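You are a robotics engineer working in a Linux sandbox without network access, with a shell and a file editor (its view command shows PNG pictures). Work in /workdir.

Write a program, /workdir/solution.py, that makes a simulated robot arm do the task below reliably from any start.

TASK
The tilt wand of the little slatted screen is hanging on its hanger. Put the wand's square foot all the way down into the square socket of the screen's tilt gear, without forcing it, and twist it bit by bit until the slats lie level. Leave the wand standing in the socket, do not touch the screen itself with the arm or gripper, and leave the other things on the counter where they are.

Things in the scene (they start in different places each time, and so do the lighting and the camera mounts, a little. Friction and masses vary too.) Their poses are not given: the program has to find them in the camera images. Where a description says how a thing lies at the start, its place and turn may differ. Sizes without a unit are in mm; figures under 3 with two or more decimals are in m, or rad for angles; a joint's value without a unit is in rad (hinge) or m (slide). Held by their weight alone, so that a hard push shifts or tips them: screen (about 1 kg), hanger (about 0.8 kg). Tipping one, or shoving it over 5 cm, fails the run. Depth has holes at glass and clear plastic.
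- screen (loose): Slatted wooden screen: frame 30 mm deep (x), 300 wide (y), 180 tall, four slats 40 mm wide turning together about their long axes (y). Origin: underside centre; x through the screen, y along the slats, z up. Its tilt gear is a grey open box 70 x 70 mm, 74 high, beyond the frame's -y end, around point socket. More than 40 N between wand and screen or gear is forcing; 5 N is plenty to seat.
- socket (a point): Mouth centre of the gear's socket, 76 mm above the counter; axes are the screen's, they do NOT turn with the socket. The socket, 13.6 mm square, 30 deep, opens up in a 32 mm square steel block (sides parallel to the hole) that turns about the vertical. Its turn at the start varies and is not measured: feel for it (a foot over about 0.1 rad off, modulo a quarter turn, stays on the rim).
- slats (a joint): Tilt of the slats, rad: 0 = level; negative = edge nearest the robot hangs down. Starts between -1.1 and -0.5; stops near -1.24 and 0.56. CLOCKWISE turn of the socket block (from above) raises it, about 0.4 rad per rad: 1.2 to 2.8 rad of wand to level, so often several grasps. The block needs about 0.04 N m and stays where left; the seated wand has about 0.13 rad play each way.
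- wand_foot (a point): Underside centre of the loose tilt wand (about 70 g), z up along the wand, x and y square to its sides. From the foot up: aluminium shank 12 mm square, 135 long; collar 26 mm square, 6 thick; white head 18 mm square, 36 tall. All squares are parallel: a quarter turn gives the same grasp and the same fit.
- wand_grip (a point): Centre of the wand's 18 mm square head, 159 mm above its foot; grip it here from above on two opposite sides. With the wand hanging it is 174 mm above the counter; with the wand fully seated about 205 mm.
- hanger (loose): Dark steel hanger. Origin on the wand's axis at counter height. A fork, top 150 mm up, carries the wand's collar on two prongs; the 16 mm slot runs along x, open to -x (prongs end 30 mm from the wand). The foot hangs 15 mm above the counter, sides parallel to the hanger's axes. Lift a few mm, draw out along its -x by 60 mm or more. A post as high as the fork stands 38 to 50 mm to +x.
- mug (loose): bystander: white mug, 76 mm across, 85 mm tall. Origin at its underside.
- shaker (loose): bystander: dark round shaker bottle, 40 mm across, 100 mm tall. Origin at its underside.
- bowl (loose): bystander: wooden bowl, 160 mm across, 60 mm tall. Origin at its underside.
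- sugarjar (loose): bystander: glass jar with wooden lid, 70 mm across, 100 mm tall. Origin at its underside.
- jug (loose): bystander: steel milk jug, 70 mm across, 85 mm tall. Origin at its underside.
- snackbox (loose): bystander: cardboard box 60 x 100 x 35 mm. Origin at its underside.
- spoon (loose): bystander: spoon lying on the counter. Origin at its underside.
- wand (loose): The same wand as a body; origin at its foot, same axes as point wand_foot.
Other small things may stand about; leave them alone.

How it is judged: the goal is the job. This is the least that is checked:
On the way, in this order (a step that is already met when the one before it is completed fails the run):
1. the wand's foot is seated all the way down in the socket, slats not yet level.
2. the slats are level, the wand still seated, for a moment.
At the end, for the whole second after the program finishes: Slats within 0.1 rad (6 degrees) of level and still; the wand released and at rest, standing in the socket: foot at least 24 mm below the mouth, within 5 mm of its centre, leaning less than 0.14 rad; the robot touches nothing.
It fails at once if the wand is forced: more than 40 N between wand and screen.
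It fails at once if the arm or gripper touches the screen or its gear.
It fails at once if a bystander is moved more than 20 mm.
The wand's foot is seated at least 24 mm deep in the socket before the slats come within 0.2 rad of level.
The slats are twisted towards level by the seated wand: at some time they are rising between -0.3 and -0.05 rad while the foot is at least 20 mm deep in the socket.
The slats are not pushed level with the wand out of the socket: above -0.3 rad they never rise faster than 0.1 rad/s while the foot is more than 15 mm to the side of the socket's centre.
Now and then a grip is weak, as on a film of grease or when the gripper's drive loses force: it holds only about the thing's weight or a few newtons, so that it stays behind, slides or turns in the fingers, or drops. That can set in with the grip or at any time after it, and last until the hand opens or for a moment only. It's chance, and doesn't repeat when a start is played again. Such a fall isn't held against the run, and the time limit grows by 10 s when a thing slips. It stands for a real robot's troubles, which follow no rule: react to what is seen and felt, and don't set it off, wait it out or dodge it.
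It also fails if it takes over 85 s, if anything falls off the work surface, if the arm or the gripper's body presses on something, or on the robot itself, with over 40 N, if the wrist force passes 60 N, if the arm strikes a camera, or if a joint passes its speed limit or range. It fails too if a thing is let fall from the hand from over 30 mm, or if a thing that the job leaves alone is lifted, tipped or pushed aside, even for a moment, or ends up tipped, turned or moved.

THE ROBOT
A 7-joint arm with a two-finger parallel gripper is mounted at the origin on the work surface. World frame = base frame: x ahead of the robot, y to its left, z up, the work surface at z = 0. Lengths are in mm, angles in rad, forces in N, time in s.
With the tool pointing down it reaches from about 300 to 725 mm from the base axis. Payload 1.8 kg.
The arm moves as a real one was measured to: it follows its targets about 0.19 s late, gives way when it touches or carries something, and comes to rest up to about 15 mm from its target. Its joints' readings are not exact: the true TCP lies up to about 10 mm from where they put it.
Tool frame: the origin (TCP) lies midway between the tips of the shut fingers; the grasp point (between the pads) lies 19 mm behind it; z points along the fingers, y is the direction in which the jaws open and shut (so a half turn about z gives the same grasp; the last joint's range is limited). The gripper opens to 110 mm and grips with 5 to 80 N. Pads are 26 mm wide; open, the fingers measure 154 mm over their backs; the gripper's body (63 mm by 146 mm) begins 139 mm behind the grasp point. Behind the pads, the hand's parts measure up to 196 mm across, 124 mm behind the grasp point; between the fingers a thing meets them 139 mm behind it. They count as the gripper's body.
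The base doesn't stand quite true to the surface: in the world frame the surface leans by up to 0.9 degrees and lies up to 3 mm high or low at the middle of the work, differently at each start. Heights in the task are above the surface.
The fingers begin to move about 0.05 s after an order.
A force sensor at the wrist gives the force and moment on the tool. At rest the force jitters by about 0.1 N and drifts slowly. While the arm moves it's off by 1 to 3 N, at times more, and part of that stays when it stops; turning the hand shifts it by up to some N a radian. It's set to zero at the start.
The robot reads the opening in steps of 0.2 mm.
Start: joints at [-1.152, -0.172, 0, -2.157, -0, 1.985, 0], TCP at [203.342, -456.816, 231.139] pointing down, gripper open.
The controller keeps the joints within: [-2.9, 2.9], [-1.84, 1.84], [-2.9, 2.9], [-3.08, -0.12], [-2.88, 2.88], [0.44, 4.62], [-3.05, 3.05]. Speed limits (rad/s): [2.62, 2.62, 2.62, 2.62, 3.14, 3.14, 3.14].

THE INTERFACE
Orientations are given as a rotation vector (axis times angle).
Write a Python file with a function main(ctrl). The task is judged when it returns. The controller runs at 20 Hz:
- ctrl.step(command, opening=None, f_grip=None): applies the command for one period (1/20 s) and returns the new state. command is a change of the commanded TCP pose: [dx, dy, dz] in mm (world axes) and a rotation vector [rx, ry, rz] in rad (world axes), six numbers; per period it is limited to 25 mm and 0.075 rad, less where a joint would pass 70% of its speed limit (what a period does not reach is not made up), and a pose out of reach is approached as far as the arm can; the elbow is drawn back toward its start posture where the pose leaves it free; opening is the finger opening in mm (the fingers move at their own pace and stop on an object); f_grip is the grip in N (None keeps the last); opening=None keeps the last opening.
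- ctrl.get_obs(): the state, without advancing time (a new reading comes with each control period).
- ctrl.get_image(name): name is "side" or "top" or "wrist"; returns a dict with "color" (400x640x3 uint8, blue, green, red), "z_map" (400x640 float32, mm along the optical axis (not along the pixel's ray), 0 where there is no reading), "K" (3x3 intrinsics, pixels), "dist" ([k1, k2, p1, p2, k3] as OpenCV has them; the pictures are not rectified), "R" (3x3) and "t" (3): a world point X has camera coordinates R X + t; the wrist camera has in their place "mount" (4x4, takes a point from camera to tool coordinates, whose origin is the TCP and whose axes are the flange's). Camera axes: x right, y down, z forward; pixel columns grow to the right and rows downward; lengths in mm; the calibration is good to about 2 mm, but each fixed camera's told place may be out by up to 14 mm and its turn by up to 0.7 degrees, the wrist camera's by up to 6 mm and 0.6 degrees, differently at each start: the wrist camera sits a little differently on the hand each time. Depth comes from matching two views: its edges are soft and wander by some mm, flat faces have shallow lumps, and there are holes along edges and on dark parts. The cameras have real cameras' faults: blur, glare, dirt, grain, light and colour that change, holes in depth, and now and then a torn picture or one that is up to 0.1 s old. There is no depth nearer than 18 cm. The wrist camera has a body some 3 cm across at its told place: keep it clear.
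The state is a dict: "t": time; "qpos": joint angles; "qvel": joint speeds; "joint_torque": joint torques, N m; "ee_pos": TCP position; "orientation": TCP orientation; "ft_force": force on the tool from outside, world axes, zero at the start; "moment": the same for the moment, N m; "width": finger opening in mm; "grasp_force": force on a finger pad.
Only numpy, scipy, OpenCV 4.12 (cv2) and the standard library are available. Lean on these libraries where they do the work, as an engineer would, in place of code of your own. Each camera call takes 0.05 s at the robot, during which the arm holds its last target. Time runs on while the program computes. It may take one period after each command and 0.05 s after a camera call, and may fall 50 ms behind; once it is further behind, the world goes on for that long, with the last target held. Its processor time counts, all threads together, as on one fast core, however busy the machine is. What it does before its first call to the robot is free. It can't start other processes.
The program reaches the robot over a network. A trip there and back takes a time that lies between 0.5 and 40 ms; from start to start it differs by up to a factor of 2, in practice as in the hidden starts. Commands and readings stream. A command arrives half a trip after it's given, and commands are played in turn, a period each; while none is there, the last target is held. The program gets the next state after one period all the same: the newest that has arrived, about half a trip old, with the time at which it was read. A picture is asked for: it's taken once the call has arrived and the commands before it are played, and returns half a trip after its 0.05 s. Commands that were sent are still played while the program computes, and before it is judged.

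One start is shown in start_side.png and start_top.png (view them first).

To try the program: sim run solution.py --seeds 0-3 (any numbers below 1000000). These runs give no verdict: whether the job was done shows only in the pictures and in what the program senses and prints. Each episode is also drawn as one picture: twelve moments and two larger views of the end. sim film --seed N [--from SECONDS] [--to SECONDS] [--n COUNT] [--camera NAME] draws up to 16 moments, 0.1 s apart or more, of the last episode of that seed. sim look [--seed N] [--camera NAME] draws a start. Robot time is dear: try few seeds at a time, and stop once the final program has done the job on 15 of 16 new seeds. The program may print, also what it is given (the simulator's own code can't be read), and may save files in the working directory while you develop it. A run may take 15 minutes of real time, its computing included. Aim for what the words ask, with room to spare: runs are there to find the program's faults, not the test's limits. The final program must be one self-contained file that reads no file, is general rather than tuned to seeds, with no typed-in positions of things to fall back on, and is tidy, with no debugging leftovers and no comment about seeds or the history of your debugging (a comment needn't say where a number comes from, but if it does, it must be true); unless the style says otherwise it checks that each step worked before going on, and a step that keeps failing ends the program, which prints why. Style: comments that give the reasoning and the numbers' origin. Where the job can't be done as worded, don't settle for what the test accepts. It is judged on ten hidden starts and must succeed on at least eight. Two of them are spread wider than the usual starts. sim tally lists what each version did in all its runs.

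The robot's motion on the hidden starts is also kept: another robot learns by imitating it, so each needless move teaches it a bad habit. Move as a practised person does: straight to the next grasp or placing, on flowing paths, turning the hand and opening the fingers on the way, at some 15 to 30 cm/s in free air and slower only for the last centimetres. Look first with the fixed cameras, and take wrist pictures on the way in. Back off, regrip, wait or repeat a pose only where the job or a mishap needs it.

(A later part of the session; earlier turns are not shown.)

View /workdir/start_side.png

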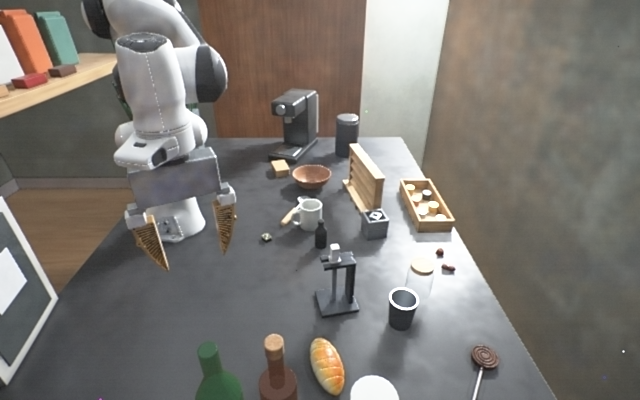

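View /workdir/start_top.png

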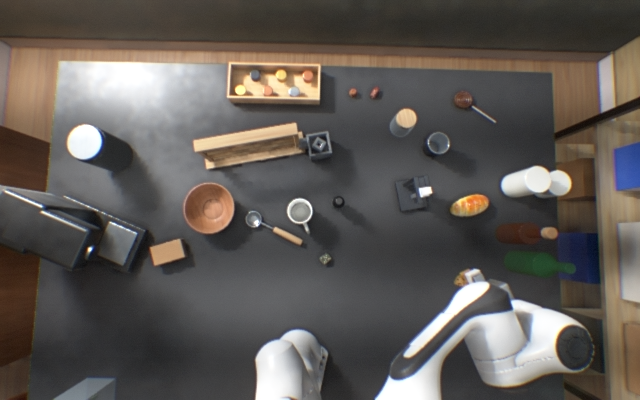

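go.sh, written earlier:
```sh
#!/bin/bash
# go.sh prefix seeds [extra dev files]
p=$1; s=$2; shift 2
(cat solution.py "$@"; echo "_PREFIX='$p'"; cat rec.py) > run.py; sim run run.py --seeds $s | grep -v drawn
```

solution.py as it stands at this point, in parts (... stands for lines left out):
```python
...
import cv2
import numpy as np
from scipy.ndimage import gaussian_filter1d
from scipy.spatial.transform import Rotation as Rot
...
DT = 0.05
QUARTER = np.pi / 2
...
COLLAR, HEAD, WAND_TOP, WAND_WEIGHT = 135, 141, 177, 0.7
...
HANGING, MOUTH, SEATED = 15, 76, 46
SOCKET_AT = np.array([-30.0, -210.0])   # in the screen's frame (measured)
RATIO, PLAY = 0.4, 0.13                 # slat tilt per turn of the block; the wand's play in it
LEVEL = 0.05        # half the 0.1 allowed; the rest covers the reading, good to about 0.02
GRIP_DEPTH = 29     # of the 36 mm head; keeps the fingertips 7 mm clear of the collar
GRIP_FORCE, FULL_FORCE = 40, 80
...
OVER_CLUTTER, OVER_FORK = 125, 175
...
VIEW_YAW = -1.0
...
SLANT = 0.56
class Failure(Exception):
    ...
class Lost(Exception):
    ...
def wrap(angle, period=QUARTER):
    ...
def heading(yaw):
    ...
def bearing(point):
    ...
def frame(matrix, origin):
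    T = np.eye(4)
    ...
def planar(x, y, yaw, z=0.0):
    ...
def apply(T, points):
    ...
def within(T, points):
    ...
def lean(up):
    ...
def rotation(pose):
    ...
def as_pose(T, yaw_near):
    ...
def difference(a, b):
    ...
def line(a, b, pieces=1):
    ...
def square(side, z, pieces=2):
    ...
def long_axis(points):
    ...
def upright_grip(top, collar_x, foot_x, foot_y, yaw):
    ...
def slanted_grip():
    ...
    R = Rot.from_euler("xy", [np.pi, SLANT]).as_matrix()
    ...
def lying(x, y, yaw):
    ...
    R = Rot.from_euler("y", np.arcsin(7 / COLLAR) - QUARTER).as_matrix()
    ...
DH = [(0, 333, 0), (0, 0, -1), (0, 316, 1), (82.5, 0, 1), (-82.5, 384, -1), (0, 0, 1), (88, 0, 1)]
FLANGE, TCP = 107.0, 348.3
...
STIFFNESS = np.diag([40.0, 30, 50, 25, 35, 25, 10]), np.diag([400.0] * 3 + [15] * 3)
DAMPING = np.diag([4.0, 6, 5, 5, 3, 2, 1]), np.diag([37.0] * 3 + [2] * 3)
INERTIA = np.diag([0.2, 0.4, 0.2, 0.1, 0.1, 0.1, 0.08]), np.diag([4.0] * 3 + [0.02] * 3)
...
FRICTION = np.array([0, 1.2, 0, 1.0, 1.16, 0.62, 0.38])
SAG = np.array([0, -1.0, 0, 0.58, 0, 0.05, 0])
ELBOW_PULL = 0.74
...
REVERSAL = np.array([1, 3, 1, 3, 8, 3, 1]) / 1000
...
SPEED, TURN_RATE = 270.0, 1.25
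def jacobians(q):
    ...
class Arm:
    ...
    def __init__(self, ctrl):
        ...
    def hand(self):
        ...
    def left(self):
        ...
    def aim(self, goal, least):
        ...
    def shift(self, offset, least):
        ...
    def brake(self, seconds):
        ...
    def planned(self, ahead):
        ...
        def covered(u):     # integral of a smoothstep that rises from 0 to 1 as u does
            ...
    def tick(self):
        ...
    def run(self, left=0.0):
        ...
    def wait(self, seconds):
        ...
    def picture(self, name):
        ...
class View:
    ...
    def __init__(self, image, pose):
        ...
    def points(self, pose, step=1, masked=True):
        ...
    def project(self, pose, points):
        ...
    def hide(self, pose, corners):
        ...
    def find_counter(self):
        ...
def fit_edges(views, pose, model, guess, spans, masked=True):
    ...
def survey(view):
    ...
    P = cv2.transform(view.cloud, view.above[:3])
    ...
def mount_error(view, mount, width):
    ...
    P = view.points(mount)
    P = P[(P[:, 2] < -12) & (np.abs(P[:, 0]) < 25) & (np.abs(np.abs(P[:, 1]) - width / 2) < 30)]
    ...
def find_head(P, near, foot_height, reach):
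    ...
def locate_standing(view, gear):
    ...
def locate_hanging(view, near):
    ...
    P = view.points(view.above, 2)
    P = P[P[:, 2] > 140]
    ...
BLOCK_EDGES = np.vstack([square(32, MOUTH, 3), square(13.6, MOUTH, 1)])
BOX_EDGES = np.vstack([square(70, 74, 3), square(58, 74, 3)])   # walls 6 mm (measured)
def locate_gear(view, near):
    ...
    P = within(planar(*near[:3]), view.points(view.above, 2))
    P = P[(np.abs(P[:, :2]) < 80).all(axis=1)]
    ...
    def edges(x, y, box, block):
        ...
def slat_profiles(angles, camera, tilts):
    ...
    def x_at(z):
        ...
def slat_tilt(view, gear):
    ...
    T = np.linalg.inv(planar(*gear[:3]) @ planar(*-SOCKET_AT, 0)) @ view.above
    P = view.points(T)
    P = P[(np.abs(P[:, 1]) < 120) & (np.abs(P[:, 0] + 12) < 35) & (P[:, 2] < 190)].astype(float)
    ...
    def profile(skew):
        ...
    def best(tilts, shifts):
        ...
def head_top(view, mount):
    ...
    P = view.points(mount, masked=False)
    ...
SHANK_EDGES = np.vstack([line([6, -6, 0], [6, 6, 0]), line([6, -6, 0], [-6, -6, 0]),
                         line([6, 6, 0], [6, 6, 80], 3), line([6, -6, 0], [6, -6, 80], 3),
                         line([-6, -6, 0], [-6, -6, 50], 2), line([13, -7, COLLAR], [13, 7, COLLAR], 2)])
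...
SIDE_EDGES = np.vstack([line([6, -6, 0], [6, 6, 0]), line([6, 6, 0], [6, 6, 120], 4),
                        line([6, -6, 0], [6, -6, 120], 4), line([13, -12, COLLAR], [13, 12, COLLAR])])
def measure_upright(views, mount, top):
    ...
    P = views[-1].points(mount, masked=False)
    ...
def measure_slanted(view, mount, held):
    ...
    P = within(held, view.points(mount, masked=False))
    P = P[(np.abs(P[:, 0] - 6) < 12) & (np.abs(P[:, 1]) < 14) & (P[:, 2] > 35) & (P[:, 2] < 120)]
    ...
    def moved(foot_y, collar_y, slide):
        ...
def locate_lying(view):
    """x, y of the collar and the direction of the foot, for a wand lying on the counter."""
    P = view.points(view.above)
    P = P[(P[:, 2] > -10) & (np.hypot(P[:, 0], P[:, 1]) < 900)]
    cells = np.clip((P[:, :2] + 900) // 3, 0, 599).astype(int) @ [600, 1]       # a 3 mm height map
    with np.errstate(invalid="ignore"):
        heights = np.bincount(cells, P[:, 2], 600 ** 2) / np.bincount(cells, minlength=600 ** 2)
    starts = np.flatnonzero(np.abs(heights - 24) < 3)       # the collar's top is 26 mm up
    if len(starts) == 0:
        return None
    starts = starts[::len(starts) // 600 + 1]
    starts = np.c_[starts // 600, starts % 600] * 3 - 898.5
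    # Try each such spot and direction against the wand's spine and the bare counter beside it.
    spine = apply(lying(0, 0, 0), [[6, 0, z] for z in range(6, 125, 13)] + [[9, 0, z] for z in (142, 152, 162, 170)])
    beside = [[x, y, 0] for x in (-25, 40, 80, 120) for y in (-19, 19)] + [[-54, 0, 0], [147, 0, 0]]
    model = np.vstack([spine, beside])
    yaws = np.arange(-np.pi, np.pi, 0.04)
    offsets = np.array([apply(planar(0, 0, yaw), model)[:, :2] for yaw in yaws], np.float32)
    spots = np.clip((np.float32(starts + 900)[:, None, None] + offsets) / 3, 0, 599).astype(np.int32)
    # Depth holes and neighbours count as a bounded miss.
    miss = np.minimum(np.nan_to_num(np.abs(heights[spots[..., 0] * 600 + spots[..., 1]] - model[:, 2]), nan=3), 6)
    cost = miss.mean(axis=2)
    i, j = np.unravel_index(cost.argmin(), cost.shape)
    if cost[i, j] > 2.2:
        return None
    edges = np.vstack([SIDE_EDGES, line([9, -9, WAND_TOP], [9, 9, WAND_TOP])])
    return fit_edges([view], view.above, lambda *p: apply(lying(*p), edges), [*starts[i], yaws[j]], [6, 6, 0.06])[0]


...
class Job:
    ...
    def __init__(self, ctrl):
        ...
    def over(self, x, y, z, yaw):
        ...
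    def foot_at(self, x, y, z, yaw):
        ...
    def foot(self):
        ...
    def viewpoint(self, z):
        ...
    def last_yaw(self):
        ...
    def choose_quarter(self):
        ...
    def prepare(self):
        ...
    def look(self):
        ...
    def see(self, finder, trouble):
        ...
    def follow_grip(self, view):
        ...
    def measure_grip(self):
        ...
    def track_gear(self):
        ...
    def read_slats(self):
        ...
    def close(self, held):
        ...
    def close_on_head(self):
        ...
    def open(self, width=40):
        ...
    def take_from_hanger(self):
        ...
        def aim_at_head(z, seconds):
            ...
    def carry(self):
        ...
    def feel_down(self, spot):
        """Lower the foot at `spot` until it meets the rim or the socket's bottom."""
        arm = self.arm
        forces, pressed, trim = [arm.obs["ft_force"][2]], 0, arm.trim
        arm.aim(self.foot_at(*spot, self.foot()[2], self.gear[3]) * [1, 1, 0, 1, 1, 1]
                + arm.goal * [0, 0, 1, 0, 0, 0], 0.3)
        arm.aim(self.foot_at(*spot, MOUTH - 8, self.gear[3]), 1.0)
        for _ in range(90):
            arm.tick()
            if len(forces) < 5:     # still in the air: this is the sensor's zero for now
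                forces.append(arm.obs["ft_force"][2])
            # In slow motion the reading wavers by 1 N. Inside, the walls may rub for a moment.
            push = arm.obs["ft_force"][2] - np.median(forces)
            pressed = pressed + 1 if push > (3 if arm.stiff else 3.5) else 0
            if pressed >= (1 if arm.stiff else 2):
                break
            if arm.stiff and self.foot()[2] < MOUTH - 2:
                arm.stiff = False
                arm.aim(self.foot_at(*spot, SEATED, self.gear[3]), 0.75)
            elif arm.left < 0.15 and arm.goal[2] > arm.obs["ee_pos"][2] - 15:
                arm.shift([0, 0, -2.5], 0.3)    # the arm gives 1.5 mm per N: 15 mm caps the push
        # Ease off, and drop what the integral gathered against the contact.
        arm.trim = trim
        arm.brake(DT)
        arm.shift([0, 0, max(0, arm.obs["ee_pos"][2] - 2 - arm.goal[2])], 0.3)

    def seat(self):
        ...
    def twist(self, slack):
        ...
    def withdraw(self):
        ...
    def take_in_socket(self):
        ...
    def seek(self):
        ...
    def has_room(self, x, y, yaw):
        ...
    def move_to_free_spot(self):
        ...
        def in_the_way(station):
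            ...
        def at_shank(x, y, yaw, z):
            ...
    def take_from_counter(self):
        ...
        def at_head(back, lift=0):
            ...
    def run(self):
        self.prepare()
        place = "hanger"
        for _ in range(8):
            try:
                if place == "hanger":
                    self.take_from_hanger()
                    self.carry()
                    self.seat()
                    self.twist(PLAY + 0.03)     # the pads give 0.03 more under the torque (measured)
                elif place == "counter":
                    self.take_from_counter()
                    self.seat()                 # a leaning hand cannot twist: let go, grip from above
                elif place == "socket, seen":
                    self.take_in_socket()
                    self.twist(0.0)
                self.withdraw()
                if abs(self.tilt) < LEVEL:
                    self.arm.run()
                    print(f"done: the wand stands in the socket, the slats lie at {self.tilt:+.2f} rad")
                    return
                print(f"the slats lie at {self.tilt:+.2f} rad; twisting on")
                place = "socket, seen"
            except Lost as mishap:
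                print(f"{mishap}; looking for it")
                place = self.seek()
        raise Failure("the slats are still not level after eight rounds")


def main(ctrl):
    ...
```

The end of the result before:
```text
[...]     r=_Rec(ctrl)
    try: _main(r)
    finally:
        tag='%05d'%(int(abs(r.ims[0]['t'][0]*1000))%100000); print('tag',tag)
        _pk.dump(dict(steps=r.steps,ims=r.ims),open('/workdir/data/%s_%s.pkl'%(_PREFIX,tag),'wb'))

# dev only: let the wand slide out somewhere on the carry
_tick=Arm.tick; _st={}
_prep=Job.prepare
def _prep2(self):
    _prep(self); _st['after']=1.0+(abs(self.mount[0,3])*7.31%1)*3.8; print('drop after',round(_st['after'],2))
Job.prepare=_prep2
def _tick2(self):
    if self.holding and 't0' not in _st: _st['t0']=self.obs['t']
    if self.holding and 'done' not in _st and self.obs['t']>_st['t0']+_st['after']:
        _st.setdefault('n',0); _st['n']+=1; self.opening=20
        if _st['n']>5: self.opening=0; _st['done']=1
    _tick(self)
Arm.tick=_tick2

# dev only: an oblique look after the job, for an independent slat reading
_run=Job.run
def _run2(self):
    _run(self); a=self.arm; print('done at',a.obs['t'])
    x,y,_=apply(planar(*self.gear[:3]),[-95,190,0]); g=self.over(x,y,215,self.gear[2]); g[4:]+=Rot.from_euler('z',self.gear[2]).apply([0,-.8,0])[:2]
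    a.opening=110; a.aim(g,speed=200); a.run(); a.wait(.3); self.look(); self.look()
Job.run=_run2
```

```bash
cd /workdir && python3 - <<'E'
s=open('solution.py').read()
s=s.replace("""    if cost[i, j] > 2.2:
        return None
""","""    if cost[i, j] > 1.8:    # the wand misses by under 1 mm, other things by over 2
        return None
""")
s=s.replace("""        arm.aim(self.foot_at(*spot, self.foot()[2], self.gear[3]) * [1, 1, 0, 1, 1, 1]
                + arm.goal * [0, 0, 1, 0, 0, 0], 0.3)
        arm.aim(self.foot_at(*spot, MOUTH - 8, self.gear[3]), 1.0)
""","""        entered = self.foot_at(*spot, MOUTH - 8, self.gear[3])
        arm.aim(np.r_[entered[:2], arm.goal[2], entered[3:]], 0.3)  # lined up before it gets to the rim
        arm.aim(entered, 1.0)
""")
s=s.replace('''        place = "hanger"
        for _ in range(8):
            try:
                if place == "hanger":''','''        place = "hanger"    # where the wand is, as far as known
        for _ in range(8):
            try:
                if place == "hanger":''')
s=s.replace('''                elif place == "socket, seen":
                    self.take_in_socket()
                    self.twist(0.0)
                self.withdraw()''','''                elif place == "socket, slats read":
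                    self.take_in_socket()
                    self.twist(0.0)
                self.withdraw()                 # also the next step for a wand found in the socket''')
s=s.replace('place = "socket, seen"','place = "socket, slats read"')
open('solution.py','w').write(s)
E
./go.sh n1 30-33
```

```text
seed 30: ran (15.37 s)
  peaks (forces smoothed over 0.04 s; joint_speed as a share of its limit): {'wrist_N': 4.93, 'joint_speed': 0.4}
  printed:
      0.1 prepare [ 433.13 -202.69    3.11] [ 682.59 -137.33    0.05    0.  ]
      4.2 take_from_hanger [ 441.78 -210.54   -0.09] -30.5
      6.5 carry tilt -0.555 [ 698.37 -153.59    0.01   -0.17] foot [ -1.25  -0.75 146.65] yaw -0.00
      10.1 feel_down [ 0.31  0.4  -0.01] [ -1.25  -0.75 146.65]
      12.1 twist [ 696.78 -147.69    0.01   -1.53] q7 1.48
      14.0 withdraw tilt -0.020 [ 698.86 -150.95    0.01    0.03]
    done: the wand stands in the socket, the slats lie at -0.02 rad
    tag 32369
seed 31: ran (16.57 s)
  peaks (forces smoothed over 0.04 s; joint_speed as a share of its limit): {'wrist_N': 6.15, 'joint_speed': 0.42}
  printed:
      0.2 prepare [ 451.5  -387.06    2.54] [626.56  -1.11   0.19   0.  ]
      3.7 take_from_hanger [ 431.51 -403.97   -0.66] -29.4
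      6.5 carry tilt -0.810 [613.69 -21.6    0.16   0.64] foot [ -0.75   0.97 147.55] yaw 0.02
      10.8 feel_down [ 0.42  0.86 -1.53] [ -0.75   0.97 147.55]
      13.3 twist [614.9  -12.38   0.16  -1.35] q7 1.50
      15.2 withdraw tilt 0.000 [615.01 -19.4    0.15   0.21]
    done: the wand stands in the socket, the slats lie at +0.00 rad
    tag 58848
seed 32: ran (18.7 s)
  peaks (forces smoothed over 0.04 s; joint_speed as a share of its limit): {'wrist_N': 4.69, 'joint_speed': 0.4}
  printed:
      0.1 prepare [ 594.34 -309.22    0.54] [569.45  37.84  -0.05   0.  ]
    the grip on the hanging wand did not hold; gripping again
      6.2 take_from_hanger [ 596.46 -346.14    0.39] -30.0
      9.1 carry tilt -0.720 [573.42   0.54  -0.11   0.17] foot [  0.12  -0.6  146.99] yaw 0.04
      13.1 feel_down [ 1.5   0.33 -0.33] [  0.12  -0.6  146.99]
      15.5 twist [573.94   6.45  -0.1   -1.63] q7 1.80
      17.3 withdraw tilt -0.010 [574.62   1.84  -0.1   -0.06]
    done: the wand stands in the socket, the slats lie at -0.01 rad
    tag 06766
seed 33: ran (16.68 s)
  peaks (forces smoothed over 0.04 s; joint_speed as a share of its limit): {'wrist_N': 5.17, 'joint_speed': 0.39}
  printed:
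      0.2 prepare [ 523.31 -277.06    2.63] [543.52  11.39   0.06   0.  ]
      4.2 take_from_hanger [ 527.87 -287.98   -0.54] -29.5
      6.6 carry tilt -0.800 [552.31  -7.42   0.03   0.6 ] foot [ -0.62  -0.45 147.4 ] yaw -0.01
      10.8 feel_down [ 0.18  0.5  -0.58] [ -0.62  -0.45 147.4 ]
      13.4 twist [552.31  -0.39   0.03  -1.4 ] q7 1.57
      15.3 withdraw tilt -0.040 [553.21  -5.45   0.04   0.16]
    done: the wand stands in the socket, the slats lie at -0.04 rad
    tag 31298
4 run
```

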